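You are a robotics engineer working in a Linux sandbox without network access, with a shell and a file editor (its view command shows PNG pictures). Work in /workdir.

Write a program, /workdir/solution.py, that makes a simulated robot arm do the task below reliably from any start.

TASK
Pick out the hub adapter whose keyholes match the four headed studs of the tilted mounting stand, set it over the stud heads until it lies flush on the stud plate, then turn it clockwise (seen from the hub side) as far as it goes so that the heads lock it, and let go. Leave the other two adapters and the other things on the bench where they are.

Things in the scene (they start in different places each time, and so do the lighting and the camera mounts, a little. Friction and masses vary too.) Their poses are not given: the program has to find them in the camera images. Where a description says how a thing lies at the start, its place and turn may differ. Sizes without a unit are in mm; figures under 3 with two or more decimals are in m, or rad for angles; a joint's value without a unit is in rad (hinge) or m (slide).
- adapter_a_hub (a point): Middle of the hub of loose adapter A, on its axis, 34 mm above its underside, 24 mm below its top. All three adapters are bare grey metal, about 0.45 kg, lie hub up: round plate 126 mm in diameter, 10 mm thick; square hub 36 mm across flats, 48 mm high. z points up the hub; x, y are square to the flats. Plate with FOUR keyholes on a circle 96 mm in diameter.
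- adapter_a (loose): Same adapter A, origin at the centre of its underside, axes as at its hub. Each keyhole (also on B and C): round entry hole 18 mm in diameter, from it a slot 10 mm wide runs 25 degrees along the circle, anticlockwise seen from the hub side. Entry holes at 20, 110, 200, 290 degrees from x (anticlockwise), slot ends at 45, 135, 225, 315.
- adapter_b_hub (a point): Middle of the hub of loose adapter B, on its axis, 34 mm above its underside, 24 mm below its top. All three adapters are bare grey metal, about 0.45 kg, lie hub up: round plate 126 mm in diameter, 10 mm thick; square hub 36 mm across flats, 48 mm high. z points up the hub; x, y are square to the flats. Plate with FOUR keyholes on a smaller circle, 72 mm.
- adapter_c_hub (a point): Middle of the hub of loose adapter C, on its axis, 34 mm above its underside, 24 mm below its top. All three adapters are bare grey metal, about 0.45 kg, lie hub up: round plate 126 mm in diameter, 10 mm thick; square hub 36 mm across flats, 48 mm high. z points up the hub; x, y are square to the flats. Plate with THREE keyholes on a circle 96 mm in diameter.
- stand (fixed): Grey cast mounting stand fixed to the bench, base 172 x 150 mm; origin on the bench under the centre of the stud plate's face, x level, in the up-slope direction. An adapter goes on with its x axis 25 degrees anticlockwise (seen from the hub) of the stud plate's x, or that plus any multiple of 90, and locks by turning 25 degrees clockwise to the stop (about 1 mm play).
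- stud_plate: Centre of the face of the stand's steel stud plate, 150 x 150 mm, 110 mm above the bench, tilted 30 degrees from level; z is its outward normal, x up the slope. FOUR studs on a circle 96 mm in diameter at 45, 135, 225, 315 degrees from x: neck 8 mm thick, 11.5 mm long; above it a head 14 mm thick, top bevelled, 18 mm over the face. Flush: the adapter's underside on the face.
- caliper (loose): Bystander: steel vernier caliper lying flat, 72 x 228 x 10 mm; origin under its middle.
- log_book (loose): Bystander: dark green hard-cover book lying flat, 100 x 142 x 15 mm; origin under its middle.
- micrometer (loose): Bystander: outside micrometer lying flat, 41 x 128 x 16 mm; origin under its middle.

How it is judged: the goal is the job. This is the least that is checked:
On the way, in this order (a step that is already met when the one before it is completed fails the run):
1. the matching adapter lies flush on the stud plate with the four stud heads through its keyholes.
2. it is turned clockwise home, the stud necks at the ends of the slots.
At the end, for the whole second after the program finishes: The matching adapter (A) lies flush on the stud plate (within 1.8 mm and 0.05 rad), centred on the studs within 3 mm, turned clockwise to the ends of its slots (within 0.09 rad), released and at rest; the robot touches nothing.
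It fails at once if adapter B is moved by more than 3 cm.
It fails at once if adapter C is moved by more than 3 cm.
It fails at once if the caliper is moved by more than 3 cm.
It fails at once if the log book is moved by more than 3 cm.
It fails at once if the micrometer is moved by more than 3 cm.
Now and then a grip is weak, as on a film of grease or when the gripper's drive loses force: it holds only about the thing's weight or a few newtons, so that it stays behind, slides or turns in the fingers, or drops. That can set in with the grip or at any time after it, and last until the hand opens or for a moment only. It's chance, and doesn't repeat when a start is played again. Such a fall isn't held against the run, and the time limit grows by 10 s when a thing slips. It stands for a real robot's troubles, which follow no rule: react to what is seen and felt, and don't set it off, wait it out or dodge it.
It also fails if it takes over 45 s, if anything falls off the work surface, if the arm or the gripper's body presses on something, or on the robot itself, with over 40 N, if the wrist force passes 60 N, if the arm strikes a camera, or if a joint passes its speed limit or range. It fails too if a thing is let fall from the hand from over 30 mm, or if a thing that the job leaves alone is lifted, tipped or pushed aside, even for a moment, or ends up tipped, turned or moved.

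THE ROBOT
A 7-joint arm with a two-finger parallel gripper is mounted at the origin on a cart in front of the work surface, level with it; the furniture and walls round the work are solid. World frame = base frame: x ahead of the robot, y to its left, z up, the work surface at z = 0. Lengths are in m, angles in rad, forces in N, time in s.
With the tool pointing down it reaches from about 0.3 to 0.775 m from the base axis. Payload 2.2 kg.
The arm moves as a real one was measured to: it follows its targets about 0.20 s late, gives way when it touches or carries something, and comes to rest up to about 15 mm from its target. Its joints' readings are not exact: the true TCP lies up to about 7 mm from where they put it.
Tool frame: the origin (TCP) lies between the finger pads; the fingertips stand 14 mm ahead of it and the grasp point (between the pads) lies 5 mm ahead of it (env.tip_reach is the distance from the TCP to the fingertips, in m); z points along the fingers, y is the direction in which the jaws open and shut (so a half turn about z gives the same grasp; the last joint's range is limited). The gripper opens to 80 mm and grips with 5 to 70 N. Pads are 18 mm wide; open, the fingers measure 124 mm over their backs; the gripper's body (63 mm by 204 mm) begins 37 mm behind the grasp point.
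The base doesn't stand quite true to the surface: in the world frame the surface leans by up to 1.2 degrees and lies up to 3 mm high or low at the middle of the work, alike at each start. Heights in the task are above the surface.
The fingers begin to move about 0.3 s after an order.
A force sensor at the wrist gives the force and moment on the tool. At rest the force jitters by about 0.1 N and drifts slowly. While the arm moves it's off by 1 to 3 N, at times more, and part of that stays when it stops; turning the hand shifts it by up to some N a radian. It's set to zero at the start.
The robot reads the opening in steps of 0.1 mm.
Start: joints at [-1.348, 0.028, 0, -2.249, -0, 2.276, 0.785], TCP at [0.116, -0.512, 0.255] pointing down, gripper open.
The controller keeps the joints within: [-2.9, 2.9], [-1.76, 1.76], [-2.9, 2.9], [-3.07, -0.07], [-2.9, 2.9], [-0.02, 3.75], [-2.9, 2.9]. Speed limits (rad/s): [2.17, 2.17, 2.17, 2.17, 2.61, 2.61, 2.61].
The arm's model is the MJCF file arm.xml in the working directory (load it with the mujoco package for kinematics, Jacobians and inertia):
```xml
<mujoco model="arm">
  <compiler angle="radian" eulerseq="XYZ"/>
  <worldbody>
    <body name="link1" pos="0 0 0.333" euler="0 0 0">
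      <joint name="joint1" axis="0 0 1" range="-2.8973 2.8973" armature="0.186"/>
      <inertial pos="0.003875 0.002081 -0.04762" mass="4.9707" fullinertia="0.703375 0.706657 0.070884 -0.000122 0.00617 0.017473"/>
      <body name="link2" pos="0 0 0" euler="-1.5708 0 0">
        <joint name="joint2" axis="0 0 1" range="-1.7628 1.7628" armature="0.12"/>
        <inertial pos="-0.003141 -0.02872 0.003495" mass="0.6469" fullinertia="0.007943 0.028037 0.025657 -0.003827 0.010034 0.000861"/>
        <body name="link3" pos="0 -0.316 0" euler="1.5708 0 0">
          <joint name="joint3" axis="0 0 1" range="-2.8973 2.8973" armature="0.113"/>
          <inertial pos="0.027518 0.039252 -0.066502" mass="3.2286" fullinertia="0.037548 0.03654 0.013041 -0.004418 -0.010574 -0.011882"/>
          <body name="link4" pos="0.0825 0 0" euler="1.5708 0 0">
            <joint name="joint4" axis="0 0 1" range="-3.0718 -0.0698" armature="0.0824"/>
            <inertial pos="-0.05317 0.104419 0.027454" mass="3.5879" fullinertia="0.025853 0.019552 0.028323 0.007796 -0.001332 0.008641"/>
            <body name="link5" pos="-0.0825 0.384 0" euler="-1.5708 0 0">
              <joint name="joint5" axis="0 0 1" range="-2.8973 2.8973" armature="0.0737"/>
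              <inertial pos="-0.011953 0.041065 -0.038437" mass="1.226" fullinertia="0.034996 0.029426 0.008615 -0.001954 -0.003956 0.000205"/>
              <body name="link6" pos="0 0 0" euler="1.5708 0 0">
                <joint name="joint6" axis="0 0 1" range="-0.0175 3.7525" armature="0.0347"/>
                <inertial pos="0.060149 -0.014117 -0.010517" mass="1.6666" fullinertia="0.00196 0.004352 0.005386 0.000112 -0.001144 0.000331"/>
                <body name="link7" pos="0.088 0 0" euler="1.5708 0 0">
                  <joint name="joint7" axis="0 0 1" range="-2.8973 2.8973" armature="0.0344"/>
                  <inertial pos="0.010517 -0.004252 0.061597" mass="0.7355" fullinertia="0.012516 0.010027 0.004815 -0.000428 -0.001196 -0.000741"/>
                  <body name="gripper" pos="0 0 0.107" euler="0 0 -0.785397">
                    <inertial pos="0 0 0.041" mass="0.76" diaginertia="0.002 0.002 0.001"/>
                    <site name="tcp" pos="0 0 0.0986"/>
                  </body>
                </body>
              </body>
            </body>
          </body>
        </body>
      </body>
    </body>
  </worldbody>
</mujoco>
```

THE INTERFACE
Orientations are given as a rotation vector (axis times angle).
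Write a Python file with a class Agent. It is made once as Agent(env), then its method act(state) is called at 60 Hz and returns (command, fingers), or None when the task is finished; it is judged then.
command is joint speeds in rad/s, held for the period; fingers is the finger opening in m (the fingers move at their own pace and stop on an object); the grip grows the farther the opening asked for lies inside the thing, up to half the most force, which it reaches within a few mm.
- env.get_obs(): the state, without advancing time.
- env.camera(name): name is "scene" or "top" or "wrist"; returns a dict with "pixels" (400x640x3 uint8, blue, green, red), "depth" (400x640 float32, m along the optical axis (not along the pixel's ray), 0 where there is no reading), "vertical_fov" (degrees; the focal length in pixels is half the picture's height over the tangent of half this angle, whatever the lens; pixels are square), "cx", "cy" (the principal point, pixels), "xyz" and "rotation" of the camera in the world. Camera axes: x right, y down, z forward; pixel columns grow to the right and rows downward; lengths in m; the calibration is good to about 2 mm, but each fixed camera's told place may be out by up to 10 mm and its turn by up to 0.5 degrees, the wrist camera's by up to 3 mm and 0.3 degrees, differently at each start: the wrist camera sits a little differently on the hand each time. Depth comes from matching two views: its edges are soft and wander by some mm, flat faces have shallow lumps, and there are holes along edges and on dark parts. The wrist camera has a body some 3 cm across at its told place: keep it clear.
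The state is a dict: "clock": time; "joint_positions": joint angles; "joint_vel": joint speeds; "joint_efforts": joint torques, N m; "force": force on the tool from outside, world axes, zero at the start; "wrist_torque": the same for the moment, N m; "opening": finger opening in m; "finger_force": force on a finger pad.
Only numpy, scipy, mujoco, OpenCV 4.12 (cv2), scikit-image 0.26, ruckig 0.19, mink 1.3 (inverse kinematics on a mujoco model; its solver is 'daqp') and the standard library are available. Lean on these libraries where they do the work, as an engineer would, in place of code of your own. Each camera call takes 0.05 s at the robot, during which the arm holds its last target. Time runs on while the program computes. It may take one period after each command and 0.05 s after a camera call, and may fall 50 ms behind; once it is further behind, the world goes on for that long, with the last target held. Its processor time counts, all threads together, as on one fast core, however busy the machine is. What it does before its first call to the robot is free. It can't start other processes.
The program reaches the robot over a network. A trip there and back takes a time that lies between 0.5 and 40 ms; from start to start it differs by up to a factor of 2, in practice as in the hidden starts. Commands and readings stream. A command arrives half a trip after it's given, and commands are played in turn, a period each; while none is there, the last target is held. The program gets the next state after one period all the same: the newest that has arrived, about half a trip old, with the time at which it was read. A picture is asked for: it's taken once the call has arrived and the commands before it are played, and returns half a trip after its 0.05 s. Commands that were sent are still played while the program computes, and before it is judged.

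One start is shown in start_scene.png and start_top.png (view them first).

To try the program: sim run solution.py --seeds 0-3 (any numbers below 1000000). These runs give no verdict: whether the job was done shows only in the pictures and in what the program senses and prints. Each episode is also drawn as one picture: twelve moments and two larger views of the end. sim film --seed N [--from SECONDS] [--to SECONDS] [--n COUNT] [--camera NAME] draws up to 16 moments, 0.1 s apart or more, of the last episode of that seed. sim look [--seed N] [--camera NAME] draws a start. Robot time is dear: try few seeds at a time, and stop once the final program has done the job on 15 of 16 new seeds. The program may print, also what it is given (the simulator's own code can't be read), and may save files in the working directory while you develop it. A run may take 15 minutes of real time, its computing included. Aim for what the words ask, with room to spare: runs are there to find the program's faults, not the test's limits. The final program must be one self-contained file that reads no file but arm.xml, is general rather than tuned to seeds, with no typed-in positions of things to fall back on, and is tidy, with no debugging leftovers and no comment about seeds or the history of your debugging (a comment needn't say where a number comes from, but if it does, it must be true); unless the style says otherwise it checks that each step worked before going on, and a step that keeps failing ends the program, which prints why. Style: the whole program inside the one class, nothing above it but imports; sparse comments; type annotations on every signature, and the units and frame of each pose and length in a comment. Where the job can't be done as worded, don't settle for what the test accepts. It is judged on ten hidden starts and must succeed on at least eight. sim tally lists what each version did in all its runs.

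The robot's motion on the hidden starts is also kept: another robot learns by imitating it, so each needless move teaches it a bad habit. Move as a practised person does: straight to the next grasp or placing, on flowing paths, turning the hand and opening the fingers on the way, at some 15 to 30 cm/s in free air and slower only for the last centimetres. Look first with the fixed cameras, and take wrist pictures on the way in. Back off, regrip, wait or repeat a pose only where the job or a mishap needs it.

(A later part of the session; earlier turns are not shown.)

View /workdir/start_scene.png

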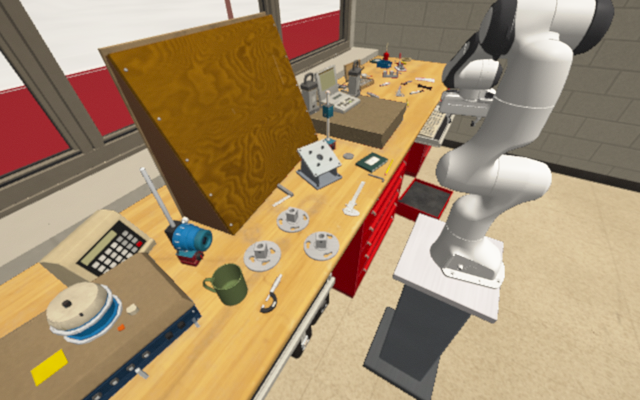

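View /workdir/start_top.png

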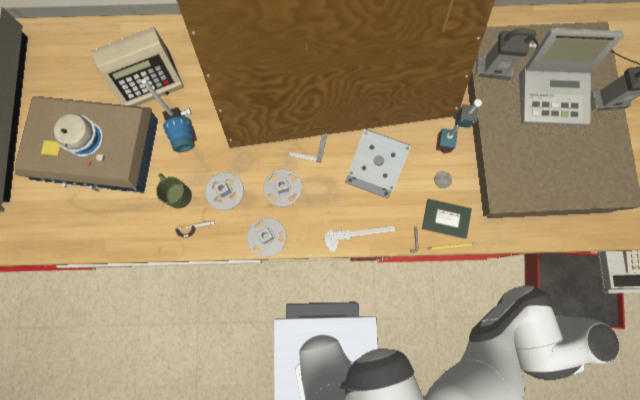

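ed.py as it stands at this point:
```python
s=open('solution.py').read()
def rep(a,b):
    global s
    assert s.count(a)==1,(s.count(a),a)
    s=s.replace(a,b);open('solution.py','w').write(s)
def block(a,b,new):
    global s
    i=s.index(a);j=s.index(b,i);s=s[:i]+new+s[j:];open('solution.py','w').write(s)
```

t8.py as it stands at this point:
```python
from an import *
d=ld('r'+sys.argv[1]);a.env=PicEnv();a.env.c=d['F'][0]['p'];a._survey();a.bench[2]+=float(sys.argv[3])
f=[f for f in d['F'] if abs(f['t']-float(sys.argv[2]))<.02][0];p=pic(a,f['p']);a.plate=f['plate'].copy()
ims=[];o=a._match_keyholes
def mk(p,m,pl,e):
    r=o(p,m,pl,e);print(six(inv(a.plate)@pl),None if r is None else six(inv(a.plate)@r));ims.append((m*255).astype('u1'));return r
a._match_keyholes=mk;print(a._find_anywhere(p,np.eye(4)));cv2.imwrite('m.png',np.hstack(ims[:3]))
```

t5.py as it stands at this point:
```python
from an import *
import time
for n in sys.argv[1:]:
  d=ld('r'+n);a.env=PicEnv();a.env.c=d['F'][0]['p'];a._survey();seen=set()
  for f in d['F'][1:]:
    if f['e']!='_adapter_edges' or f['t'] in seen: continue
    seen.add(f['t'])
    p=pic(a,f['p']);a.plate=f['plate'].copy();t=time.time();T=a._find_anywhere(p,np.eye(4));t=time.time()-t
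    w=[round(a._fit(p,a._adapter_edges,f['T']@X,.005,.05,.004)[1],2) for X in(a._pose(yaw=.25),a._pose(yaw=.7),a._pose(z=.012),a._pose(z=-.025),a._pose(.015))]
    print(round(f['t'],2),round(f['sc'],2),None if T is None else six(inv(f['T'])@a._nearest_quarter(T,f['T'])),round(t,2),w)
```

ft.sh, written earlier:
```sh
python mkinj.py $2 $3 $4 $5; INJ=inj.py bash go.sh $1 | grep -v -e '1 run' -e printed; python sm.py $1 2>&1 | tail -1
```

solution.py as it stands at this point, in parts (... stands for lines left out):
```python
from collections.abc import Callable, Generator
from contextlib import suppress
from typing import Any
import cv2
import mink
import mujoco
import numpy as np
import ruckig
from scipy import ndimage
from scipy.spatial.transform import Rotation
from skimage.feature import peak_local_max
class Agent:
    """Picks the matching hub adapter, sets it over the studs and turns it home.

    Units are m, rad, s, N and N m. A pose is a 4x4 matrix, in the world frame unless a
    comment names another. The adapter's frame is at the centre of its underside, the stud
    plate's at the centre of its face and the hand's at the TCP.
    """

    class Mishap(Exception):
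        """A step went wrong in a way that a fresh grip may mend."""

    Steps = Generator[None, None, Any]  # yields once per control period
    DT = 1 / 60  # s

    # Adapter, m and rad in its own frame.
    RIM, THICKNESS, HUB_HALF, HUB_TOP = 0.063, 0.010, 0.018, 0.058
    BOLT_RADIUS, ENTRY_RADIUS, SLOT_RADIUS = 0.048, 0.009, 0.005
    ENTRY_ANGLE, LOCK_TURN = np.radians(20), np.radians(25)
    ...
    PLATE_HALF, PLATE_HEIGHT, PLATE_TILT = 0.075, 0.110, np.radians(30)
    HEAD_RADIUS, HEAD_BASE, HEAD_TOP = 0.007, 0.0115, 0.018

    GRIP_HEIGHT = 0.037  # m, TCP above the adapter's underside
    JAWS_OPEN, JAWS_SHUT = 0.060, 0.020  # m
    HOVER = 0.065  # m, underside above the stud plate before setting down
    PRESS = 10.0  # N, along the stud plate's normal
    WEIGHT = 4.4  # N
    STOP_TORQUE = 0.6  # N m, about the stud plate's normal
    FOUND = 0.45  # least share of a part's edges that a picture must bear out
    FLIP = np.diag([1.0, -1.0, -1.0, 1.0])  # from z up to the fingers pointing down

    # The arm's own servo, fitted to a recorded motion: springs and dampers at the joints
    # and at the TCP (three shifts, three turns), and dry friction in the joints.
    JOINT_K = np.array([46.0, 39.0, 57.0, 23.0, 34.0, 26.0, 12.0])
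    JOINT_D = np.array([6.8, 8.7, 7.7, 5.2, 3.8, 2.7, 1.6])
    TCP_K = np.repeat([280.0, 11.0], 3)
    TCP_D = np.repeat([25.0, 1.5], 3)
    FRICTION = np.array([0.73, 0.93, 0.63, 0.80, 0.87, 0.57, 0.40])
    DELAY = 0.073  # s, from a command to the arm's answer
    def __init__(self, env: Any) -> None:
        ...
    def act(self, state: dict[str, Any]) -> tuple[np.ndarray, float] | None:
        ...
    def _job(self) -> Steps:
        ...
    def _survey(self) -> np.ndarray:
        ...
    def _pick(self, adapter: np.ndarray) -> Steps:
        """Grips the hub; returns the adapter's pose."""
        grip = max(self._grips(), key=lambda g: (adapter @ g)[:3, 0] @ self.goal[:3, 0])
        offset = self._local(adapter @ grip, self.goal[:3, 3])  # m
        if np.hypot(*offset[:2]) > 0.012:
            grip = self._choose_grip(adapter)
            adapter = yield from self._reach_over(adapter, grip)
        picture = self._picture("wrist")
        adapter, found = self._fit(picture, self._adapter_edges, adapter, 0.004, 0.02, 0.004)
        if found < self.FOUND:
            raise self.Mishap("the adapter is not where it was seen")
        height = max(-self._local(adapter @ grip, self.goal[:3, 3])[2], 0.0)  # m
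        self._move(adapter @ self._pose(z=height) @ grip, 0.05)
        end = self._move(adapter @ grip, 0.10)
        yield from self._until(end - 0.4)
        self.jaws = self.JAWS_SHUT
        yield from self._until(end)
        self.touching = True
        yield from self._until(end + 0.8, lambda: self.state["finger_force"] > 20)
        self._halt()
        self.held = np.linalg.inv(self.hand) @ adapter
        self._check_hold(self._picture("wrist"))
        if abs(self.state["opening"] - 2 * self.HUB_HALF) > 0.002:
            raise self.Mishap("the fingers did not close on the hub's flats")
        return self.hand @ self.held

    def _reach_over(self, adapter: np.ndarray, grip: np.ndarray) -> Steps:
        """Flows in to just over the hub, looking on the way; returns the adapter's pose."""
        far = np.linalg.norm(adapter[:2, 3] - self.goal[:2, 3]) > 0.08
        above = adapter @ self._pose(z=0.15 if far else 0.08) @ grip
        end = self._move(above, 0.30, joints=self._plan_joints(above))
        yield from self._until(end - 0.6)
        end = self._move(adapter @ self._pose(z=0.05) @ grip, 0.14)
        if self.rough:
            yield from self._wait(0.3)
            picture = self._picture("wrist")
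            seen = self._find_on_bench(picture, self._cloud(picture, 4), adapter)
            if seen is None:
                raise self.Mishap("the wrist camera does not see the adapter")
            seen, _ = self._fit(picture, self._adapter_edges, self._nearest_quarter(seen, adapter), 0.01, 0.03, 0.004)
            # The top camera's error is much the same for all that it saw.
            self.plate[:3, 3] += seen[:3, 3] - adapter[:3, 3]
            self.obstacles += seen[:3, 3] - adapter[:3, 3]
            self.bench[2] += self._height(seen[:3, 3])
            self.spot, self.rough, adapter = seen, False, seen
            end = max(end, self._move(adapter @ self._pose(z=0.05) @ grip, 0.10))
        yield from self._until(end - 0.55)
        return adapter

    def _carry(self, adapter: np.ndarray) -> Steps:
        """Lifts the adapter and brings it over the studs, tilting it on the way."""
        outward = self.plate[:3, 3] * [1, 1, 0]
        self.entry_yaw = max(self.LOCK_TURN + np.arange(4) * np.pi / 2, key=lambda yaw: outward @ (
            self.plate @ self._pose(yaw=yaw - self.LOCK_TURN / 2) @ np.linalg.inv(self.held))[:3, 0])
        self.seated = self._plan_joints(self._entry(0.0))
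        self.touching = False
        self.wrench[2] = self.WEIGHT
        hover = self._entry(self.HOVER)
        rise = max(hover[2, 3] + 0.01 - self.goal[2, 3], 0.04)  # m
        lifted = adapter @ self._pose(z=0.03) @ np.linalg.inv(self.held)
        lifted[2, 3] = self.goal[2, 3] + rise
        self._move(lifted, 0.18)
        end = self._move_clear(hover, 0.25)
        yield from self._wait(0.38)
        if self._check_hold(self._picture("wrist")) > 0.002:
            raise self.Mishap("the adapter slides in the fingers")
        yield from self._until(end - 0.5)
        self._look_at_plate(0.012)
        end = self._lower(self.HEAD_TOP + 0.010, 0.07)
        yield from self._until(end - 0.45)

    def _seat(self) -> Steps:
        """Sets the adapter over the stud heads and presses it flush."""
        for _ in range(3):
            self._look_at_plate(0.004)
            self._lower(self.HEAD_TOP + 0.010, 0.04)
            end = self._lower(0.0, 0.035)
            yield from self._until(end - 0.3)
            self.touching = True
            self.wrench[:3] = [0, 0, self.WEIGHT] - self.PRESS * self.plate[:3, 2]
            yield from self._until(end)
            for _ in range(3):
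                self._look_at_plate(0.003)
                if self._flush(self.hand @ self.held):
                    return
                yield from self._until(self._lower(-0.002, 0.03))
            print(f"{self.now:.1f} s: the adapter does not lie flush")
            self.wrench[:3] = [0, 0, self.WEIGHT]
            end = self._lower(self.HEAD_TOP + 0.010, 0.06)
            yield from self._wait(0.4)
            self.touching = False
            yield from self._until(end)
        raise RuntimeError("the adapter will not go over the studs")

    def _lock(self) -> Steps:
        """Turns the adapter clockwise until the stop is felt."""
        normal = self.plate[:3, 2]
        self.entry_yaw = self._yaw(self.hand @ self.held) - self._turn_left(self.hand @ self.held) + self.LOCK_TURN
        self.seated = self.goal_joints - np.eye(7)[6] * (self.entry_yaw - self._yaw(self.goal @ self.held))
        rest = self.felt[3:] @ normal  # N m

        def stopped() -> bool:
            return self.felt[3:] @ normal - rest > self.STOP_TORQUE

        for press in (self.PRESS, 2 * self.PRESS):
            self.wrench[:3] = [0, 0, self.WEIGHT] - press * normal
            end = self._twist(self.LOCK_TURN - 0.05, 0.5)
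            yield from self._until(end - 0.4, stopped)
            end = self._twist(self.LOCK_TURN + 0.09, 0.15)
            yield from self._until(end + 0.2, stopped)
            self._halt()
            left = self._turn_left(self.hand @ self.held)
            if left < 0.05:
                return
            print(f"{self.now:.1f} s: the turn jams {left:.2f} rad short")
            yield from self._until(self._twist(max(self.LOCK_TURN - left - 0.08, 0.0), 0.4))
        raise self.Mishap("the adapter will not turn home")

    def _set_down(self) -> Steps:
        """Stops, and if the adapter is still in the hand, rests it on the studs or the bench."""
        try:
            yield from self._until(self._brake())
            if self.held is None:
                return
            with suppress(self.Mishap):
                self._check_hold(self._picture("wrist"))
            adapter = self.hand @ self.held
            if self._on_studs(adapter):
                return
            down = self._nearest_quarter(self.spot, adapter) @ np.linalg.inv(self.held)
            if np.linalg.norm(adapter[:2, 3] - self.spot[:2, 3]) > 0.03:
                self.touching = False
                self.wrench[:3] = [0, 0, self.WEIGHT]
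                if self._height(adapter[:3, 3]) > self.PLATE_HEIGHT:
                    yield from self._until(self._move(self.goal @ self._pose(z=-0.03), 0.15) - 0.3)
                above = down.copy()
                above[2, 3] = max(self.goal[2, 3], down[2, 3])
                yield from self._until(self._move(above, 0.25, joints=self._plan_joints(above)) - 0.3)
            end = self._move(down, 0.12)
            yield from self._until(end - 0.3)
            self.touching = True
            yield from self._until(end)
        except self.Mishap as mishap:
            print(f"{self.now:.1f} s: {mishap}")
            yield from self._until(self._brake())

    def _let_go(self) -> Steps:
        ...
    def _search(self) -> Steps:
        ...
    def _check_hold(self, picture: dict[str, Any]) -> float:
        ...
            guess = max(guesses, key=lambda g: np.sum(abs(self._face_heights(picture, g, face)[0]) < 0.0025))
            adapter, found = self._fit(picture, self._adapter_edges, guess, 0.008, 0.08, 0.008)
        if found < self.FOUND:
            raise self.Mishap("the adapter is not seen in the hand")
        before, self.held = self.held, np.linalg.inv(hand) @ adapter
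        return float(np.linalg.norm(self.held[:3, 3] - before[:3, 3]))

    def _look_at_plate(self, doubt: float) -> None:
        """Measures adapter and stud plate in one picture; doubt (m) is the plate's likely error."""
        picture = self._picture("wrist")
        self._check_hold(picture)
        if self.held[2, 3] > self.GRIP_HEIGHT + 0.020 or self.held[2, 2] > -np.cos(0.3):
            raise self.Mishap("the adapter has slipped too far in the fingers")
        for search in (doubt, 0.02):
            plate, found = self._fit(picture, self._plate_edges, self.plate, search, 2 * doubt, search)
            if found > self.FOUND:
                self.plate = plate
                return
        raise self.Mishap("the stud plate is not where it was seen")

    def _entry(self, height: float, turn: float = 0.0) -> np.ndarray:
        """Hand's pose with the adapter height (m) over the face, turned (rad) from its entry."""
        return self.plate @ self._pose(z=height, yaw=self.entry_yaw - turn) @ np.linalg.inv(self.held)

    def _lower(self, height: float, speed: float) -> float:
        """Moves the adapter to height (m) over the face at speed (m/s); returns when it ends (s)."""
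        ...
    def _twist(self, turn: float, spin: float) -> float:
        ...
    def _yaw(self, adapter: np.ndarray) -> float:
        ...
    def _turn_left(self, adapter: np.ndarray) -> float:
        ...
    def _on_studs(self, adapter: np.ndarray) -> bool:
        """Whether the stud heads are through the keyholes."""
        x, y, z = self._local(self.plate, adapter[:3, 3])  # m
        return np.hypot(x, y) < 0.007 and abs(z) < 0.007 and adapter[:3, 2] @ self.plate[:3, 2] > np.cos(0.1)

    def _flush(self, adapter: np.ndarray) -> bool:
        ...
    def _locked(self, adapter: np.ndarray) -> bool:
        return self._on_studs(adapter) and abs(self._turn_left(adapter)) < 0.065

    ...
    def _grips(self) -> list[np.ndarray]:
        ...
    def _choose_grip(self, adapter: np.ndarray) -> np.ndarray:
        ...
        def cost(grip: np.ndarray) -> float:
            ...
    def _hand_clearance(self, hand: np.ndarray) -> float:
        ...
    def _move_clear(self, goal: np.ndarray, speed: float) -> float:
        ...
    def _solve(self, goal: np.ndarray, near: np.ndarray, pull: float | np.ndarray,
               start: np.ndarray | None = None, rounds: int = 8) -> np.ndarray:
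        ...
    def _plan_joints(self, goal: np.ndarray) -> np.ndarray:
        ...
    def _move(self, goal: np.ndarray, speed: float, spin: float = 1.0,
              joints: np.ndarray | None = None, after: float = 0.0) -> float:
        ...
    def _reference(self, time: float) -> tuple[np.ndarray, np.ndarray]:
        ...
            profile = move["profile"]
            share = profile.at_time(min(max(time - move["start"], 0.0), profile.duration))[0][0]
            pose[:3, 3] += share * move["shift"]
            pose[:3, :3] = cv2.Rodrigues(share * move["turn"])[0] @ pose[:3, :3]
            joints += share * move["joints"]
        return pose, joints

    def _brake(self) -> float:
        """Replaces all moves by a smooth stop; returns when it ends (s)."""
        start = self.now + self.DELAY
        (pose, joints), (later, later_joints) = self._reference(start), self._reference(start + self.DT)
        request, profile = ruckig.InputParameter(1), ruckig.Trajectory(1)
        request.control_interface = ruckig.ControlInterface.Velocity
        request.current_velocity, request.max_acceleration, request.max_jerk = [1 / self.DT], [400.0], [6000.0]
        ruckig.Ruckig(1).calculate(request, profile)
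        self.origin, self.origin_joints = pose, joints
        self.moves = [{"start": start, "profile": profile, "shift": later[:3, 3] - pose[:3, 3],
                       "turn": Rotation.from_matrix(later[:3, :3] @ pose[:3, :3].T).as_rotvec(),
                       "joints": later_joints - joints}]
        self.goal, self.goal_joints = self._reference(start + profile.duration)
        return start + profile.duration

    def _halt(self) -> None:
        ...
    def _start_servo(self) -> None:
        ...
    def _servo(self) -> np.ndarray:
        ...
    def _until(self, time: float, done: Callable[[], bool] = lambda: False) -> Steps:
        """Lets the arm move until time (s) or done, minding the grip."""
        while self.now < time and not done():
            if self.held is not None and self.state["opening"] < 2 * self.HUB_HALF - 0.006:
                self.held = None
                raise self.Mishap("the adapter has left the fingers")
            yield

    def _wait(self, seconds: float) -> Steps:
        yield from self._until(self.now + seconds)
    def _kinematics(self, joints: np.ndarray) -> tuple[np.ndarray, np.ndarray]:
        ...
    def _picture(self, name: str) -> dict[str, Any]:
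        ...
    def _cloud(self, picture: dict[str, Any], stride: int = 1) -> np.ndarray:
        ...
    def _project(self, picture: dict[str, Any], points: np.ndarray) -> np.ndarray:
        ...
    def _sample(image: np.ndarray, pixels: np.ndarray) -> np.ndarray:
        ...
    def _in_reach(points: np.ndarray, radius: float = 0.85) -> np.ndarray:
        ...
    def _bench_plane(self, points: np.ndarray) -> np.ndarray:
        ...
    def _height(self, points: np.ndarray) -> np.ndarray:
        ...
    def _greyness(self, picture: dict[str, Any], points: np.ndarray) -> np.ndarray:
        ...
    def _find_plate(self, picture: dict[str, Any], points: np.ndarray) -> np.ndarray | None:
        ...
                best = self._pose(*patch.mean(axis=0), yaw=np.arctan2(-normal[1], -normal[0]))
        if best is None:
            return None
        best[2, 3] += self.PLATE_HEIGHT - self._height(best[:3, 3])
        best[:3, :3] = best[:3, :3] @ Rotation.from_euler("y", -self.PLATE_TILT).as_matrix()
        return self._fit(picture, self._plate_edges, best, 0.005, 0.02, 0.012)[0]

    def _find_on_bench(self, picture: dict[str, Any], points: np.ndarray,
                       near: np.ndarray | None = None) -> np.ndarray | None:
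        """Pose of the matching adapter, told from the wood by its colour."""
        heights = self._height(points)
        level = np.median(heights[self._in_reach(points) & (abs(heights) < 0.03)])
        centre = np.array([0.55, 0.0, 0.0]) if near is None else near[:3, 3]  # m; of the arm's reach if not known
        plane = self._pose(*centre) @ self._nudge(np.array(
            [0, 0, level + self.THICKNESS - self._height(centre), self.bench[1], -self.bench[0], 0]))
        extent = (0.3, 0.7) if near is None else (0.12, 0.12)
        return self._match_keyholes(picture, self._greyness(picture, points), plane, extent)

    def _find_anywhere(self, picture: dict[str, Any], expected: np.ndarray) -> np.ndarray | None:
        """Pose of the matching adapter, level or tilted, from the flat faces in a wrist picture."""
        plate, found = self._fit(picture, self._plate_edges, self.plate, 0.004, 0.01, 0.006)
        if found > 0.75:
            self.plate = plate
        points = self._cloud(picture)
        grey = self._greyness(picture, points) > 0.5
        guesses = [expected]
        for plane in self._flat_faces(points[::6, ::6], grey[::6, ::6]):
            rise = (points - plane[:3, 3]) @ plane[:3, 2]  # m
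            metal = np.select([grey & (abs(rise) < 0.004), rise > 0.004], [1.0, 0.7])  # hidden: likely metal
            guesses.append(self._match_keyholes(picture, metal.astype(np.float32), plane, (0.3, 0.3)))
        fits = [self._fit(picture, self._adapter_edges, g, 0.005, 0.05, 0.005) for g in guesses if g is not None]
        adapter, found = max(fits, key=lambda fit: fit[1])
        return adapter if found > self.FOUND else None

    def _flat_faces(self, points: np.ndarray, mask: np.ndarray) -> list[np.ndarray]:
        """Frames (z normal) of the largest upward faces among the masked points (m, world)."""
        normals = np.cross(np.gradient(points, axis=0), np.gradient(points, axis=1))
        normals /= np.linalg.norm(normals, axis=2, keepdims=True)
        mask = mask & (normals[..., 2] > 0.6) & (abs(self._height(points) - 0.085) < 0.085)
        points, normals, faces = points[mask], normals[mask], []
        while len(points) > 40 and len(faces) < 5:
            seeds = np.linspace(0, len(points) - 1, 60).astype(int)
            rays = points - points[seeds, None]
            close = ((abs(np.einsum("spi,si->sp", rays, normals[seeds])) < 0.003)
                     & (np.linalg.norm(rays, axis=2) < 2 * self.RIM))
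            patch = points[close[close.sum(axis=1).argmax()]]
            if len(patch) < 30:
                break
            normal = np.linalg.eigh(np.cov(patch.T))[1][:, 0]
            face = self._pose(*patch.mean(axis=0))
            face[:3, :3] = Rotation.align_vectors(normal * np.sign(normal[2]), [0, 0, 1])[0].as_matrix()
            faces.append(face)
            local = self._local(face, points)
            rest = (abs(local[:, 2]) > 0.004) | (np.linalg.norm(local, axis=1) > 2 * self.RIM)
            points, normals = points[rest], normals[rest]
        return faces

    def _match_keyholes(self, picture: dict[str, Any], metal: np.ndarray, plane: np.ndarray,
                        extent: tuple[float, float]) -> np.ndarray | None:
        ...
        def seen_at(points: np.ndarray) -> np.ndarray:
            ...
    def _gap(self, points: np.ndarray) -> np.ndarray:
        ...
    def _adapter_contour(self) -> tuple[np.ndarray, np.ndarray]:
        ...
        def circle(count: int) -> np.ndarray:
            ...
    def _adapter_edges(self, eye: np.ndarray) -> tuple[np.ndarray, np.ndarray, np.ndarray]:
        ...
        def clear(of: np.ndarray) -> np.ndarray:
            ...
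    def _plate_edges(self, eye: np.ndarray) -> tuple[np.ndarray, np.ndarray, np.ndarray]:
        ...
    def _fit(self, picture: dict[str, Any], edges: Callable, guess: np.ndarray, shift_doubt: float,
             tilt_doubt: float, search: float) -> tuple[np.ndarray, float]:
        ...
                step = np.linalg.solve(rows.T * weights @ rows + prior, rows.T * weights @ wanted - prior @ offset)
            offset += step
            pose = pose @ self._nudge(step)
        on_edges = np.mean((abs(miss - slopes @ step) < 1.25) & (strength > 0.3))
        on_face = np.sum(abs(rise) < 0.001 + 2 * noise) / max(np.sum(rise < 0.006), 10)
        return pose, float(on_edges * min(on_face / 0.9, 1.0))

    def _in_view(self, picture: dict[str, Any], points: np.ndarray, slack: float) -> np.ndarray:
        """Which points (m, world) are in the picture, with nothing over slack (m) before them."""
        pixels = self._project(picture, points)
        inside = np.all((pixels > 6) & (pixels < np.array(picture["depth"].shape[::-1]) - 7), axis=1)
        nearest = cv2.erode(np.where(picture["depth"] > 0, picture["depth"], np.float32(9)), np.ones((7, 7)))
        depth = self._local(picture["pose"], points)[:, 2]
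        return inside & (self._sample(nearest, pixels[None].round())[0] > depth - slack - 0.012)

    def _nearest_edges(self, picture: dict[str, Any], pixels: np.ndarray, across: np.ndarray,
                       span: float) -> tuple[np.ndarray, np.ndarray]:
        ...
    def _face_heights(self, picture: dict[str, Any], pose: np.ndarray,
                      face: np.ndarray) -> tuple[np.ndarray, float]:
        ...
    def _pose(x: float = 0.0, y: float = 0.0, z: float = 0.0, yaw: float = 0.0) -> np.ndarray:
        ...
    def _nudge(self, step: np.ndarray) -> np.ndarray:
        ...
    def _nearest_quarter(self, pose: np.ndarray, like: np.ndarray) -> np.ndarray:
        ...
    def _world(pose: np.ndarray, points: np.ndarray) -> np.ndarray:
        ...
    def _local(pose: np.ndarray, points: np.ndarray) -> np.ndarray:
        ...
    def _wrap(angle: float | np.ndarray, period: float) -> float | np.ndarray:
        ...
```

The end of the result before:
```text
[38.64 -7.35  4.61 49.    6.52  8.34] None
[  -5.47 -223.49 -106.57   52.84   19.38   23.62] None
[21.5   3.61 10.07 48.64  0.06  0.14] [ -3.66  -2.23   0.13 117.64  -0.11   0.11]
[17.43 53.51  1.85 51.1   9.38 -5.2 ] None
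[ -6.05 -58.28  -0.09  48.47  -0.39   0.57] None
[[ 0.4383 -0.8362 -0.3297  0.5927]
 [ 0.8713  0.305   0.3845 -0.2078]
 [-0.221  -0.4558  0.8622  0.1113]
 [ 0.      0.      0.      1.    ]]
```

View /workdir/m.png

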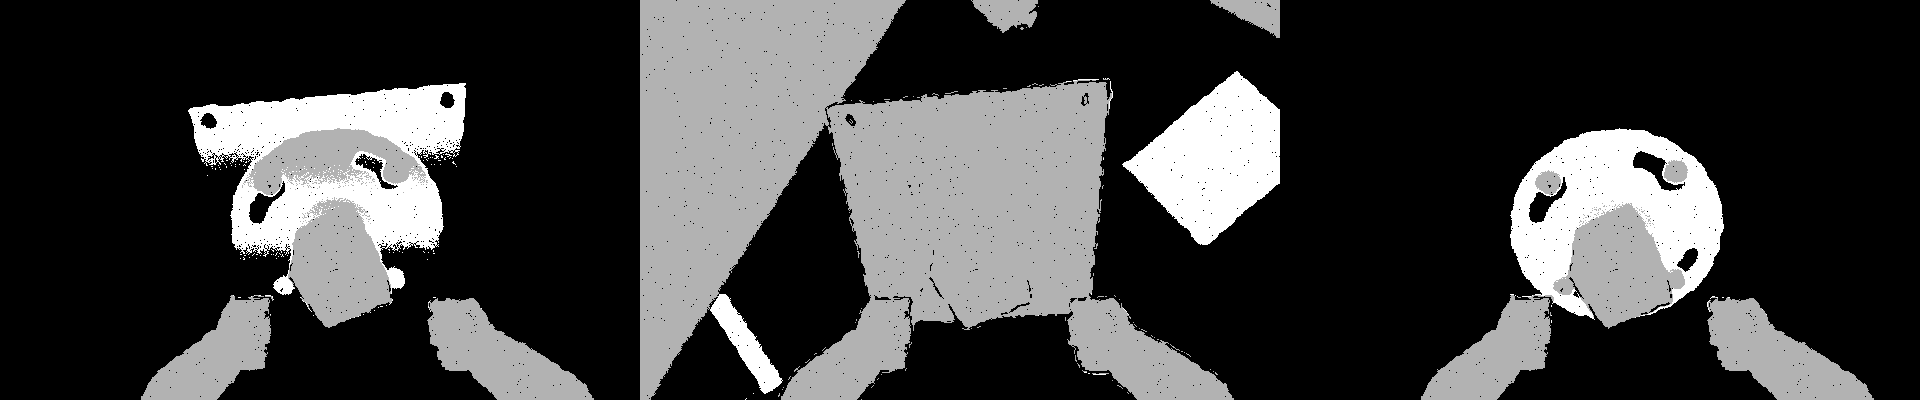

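```bash
cd /workdir; python - <<'E'
from ed import *
rep('''        normals /= np.linalg.norm(normals, axis=2, keepdims=True)
''','''        normals = ndimage.uniform_filter(np.nan_to_num(normals), (3, 3, 1))
        normals /= np.linalg.norm(normals, axis=2, keepdims=True) + 1e-12
''')
rep('''normals[seeds])) < 0.003)
                     & (np.linalg.norm(rays, axis=2) < 2 * self.RIM))''','''normals[seeds])) < 0.002)
                     & (normals[seeds] @ normals.T > np.cos(0.12)) & (np.linalg.norm(rays, axis=2) < 2 * self.RIM))''')
rep("if len(patch) < 30:","if len(patch) < 15:")
rep("for plane in self._flat_faces(points[::6, ::6], grey[::6, ::6]):","for plane in [self.plate @ self._pose(z=self.THICKNESS), *self._flat_faces(points[::5, ::5], grey[::5, ::5])]:")
rep('''        plate, found = self._fit(picture, self._plate_edges, self.plate, 0.004, 0.01, 0.006)
        if found > 0.75:
            self.plate = plate
        points''','''        self._find_plate_again(picture, 0.005)
        points''')
rep('''    def _find_on_bench''','''    def _find_plate_again(self, picture: dict[str, Any], doubt: float) -> bool:
        """Updates the stud plate's pose, likely out by doubt (m), if the picture shows it well."""
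        plate, found = self._track(picture, self._plate_edges, self.plate, doubt)
        if found > 0.7:
            self.plate = plate
        return found > 0.7

    def _find_on_bench''')
rep('''    def _in_view''','''    def _track(self, picture: dict[str, Any], edges: Callable, guess: np.ndarray,
               doubt: float) -> tuple[np.ndarray, float]:
        """As _fit for a guess likely out by doubt (m), looking farther while the fit is poor."""
        fits = []
        for search in (doubt, doubt + 0.006, doubt + 0.014):
            fits.append(self._fit(picture, edges, guess, search, 0.02, search))
            if fits[-1][1] > 0.82:
                break
        return max(fits, key=lambda fit: fit[1])

    def _in_view''')
rep('''        picture = self._picture("wrist")
        adapter, found = self._fit(picture, self._adapter_edges, adapter, 0.004, 0.02, 0.004)
''','''        adapter, found = self._track(self._picture("wrist"), self._adapter_edges, adapter, 0.004)
''')
block("    def _look_at_plate","    def _entry",'''    def _look_at_plate(self, doubt: float) -> Steps:
        """Measures adapter and stud plate in one picture; doubt (m) is the plate's likely error."""
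        for _ in range(4):
            picture = self._picture("wrist")
            self._check_hold(picture)
            if self.held[2, 3] > self.GRIP_HEIGHT + 0.020 or self.held[2, 2] > -np.cos(0.3):
                raise self.Mishap("the adapter has slipped too far in the fingers")
            if self._find_plate_again(picture, doubt):
                return
            yield from self._wait(0.25)
        raise self.Mishap("the stud plate is not where it was seen")

''')
rep("        self._look_at_plate(0.012)","        yield from self._look_at_plate(0.012)")
block("    def _seat","    def _lock(",'''    def _seat(self) -> Steps:
        """Sets the adapter over the stud heads and presses it flush."""
        normal = self.plate[:3, 2]

        def blocked() -> bool:
            return self.felt[:3] @ normal > 1.5 * self.PRESS

        for _ in range(3):
            yield from self._look_at_plate(0.004)
            self._lower(self.HEAD_TOP + 0.010, 0.04)
            end = self._lower(0.0, 0.035)
            yield from self._until(end - 0.3, blocked)
            self.touching = True
            self.wrench[:3] = [0, 0, self.WEIGHT] - self.PRESS * normal
            yield from self._until(end, blocked)
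            for _ in range(2):
                if blocked():
                    self._halt()
                    yield from self._wait(0.2)
                yield from self._look_at_plate(0.003)
                if self._flush(self.hand @ self.held):
                    return
                yield from self._until(self._lower(-0.002, 0.03), blocked)
            print(f"{self.now:.1f} s: the adapter does not lie flush")
            self._halt()
            self.wrench[:3] = [0, 0, self.WEIGHT]
            end = self._lower(self.HEAD_TOP + 0.010, 0.06)
            yield from self._wait(0.4)
            self.touching = False
            yield from self._until(end)
        raise self.Mishap("the adapter will not go over the studs")

''')
block("        normal = self.plate[:3, 2]\n        self.entry_yaw","        rest = self.felt","""        normal, adapter = self.plate[:3, 2], self.hand @ self.held
        turned = self.LOCK_TURN - self._turn_left(adapter)  # rad
        self.entry_yaw = self._yaw(adapter) + turned
        self.seated = self.state["joint_positions"] - np.eye(7)[6] * turned
        if np.linalg.norm(self._local(self.plate, adapter[:3, 3])) > 0.0025:  # it has slid down the slope
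            self.wrench[:3] = [0, 0, self.WEIGHT] - self.PRESS * normal
            yield from self._until(self._twist(turned, 0.5))
""")
rep('''            yield from self._until(self._brake())
            if self.held is None:''','''            yield from self._stop()
            if self.held is None:''')
rep('''            yield from self._until(self._brake())

''','''            yield from self._stop()

''')
rep('''    def _brake(self) -> float:
        """Replaces all moves by a smooth stop; returns when it ends (s)."""
''','''    def _stop(self) -> Steps:
        """Replaces all moves by a smooth stop, or gives way if the hand bears on something."""
        if self.touching:
            self._halt()
            yield from self._wait(0.2)
            return
''')
rep('''        self.goal, self.goal_joints = self._reference(start + profile.duration)
        return start + profile.duration
''','''        self.goal, self.goal_joints = self._reference(start + profile.duration)
        yield from self._until(start + profile.duration)
''')
rep('''minding the grip."""''','''minding the grip and the force."""''')
rep('''                raise self.Mishap("the adapter has left the fingers")
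''','''                raise self.Mishap("the adapter has left the fingers")
            if self.moves and np.linalg.norm(self.felt[:3]) > self.MOST_FORCE:
                self._halt()
                raise self.Mishap("the hand has run into something")
''')
rep("    STOP_TORQUE","    MOST_FORCE = 32.0  # N, at the wrist\n    STOP_TORQUE")
rep("class Mishap(Exception)","class Mishap(RuntimeError)")
rep("np.hypot(x, y) < 0.007 and","np.hypot(x, y) < 0.009 and")
rep('''        return self._on_studs(adapter) and abs(self._turn_left(adapter)) < 0.065''','''        centred = np.linalg.norm(self._local(self.plate, adapter[:3, 3])) < 0.003
        return centred and self._flush(adapter) and abs(self._turn_left(adapter)) < 0.065''')
E
python t8.py 11 12.78 0.01; sed -i 's/a.env.c=d\[.F.\]\[0\]\[.p.\];a._survey()/&/' t5.py; OMP_NUM_THREADS=1 python t5.py 11 6 | cut -c1-70
bash ft.sh 12 _carry 0.75 0.04 0.25 | tee o.txt; grep -q 'error' o.txt || { bash ft.sh 13 _seat -0.1 0.04 0.25; bash ft.sh 11 _lock 0 0.046 9; bash ft.sh 14 _carry 1.0 0.0365 0.08; }
```

```text
[ 0.  0. 10.  0.  0.  0.] [  -3.    0.   -0. -153.    0.    0.]
[  -8.22 -218.76 -104.68   52.85   19.41   23.18] None
[16.54 -0.85  9.98 48.64 -0.02  0.04] [  -2.65    0.06   -0.01 -155.36    0.     -0.05]
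[56.08 -0.8  -0.05 48.63  0.17  0.29] None
[-128.04  215.61  -34.56   54.08   25.37   -1.78] None
[[-0.8358 -0.439  -0.3297  0.5927]
 [ 0.3058 -0.871   0.3845 -0.2078]
 [-0.456   0.2205  0.8623  0.1113]
 [ 0.      0.      0.      1.    ]]
3.24 0.69 [ 0.93 -0.22 -0.05  0.03  0.07 -0.09] 0.15 [0.42, 0.21, 0.68
3.64 0.89 [-0.    0.   -0.01 -0.    0.01  0.03] 0.2 [0.49, 0.23, 0.85,
4.93 0.96 [-0.    0.02  0.03  0.01 -0.01  0.07] 0.15 [0.4, 0.26, 0.38,
5.32 0.92 [ 0.01 -0.04  0.09 -0.   -0.04 -0.16] 0.16 [0.48, 0.26, 0.42
6.93 0.86 None 0.16 [0.41, 0.26, 0.31, 0.0, 0.14]
7.51 0.86 [-0.01  0.01  0.03 -0.02  0.04 -0.01] 0.17 [0.49, 0.26, 0.01
8.89 0.74 [ 0.   -0.02  0.03  0.01 -0.04 -0.06] 0.21 [0.44, 0.23, 0.22
12.78 0.13 [-1.29 -8.24 -0.01 27.77 -0.32  0.24] 0.19 [0.23, 0.25, 0.0
15.27 0.04 [390.29 231.69 120.81  -0.37 -12.8   27.81] 0.2 [0.02, 0.03
16.51 0.3 [ 2.57 -3.65  0.08 -3.73  0.27  0.15] 0.2 [0.37, 0.27, 0.77,
16.8 0.0 [385.14 211.37 104.35  -1.37 -12.25  27.08] 0.17 [0.0, 0.0, 0
18.22 0.76 [0.01 0.04 0.02 0.03 0.02 0.05] 0.15 [0.41, 0.29, 0.01, 0.0
21.41 0.76 [ 0.   -0.02  0.01  0.04 -0.01 -0.01] 0.11 [0.38, 0.24, 0.2
3.41 1.0 [ 0.   -0.01 -0.01 -0.    0.02 -0.05] 0.15 [0.57, 0.33, 1.0, 
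3.8 1.0 [ 0.   -0.    0.    0.01 -0.    0.01] 0.15 [0.53, 0.31, 1.0, 0
5.03 0.93 [-0.01  0.    0.    0.    0.02  0.01] 0.12 [0.51, 0.27, 0.26
5.42 0.94 [-0.    0.01 -0.01 -0.01 -0.02  0.02] 0.17 [0.48, 0.26, 0.29
7.48 0.87 None 0.16 [0.46, 0.25, 0.27, 0.0, 0.14]
8.1 0.78 [-0.01  0.02 -0.01  0.01  0.01  0.03] 0.12 [0.45, 0.24, 0.04,
9.43 0.69 [ 0.01 -0.01  0.01 -0.   -0.02 -0.01] 0.14 [0.43, 0.22, 0.05
12.54 0.73 [-0.01 -0.01 -0.02  0.06 -0.03 -0.03] 0.14 [0.36, 0.24, 0.1
seed 12: ran (18.82 s, 0.39 s of it while the program computed)
  peaks (forces smoothed over 0.04 s; joint_speed as a share of its limit): {'wrist_N': 14.38, 'joint_speed': 0.34}
    6.0 s: the adapter has left the fingers
    17.3 s: the adapter is seen flush and turned home
    0.0: 0.22:_pick/_reach_over 3.28:_pick 4.57:_carry/_carry 6.03:_set_down/_stop 6.33:_let_go 6.94:_pick/_reach_over 8.93:_pick 10.21:_carry/_carry 12.72:_seat 14.1:_lock 15.89:_let_go 17.29:
seed 12 drawn, picture: /workdir/pics/film_24_12.png
12 final [-1.9  0.1 -0.   2.5  0.2  0.3] minscore {'a': 0.71, 'p': 0.93} entry off 0.5 min yaw -0.9099999999999966 plate [ 592. -189.  -43.] q [ 0.3  0.2 -0.6 -2.4 -0.7  3.   1.9]
seed 13: ran (16.35 s, 0.17 s of it while the program computed)
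  peaks (forces smoothed over 0.04 s; joint_speed as a share of its limit): {'wrist_N': 24.77, 'joint_speed': 0.39}
    7.8 s: the adapter has slipped too far in the fingers
    14.9 s: the adapter is seen flush and turned home
    0.0: 0.12:_pick/_reach_over 3.54:_pick 4.83:_carry 6.98:_seat/_seat 7.81:_set_down/_stop 8.01:_let_go 8.51:_pick/_reach_over 9.72:_pick 11.0:_lock 13.5:_let_go 14.9:
seed 13 drawn, picture: /workdir/pics/film_25_13.png
13 final [-1.7  0.1  0.   2.6 -0.1 -0. ] minscore {'a': 0.69, 'p': 0.95} entry off None min yaw -0.9500000000000028 plate [ 598. -118.  -30.] q [ 0.2  0.2 -0.5 -2.4 -0.9  3.   2. ]
seed 11: ran (19.15 s, 0.31 s of it while the program computed)
  peaks (forces smoothed over 0.04 s; joint_speed as a share of its limit): {'wrist_N': 10.63, 'joint_speed': 0.44}
    17.6 s: the adapter is seen flush and turned home
    0.0: 0.12:_pick/_reach_over 3.64:_pick 4.93:_carry 7.51:_seat 8.89:_lock/_lock 11.52:_let_go 12.47:_pick 13.81:_lock/_lock 16.25:_let_go 17.65:
seed 11 drawn, picture: /workdir/pics/film_26_11.png
11 final [-1.5 -0.  -0.   2.5 -0.1  0. ] minscore {'a': 0.69, 'p': 0.91} entry off 1.1 min yaw -0.9099999999999966 plate [ 596. -211.  -49.] q [ 0.4  0.3 -0.7 -2.3 -0.6  2.9  2. ]
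seed 14: ran (20.39 s, 0.28 s of it while the program computed)
  peaks (forces smoothed over 0.04 s; joint_speed as a share of its limit): {'wrist_N': 10.82, 'joint_speed': 0.41}
    6.6 s: the adapter has left the fingers
    18.9 s: the adapter is seen flush and turned home
    0.0: 0.12:_pick/_reach_over 3.84:_pick 5.12:_carry/_carry 6.63:_set_down/_stop 6.93:_let_go 7.55:_pick/_reach_over 9.88:_pick 11.17:_carry/_carry 14.35:_seat 15.72:_lock 17.54:_let_go 18.93:
seed 14 drawn, picture: /workdir/pics/film_27_14.png
14 final [-1.7  0.2 -0.2  2.4 -0.  -0. ] minscore {'a': 0.67, 'p': 0.91} entry off 0.8 min yaw -0.9499999999999886 plate [ 539. -111.  -18.] q [ 0.3  0.  -0.4 -2.7  0.5  3.3  0.6]
```

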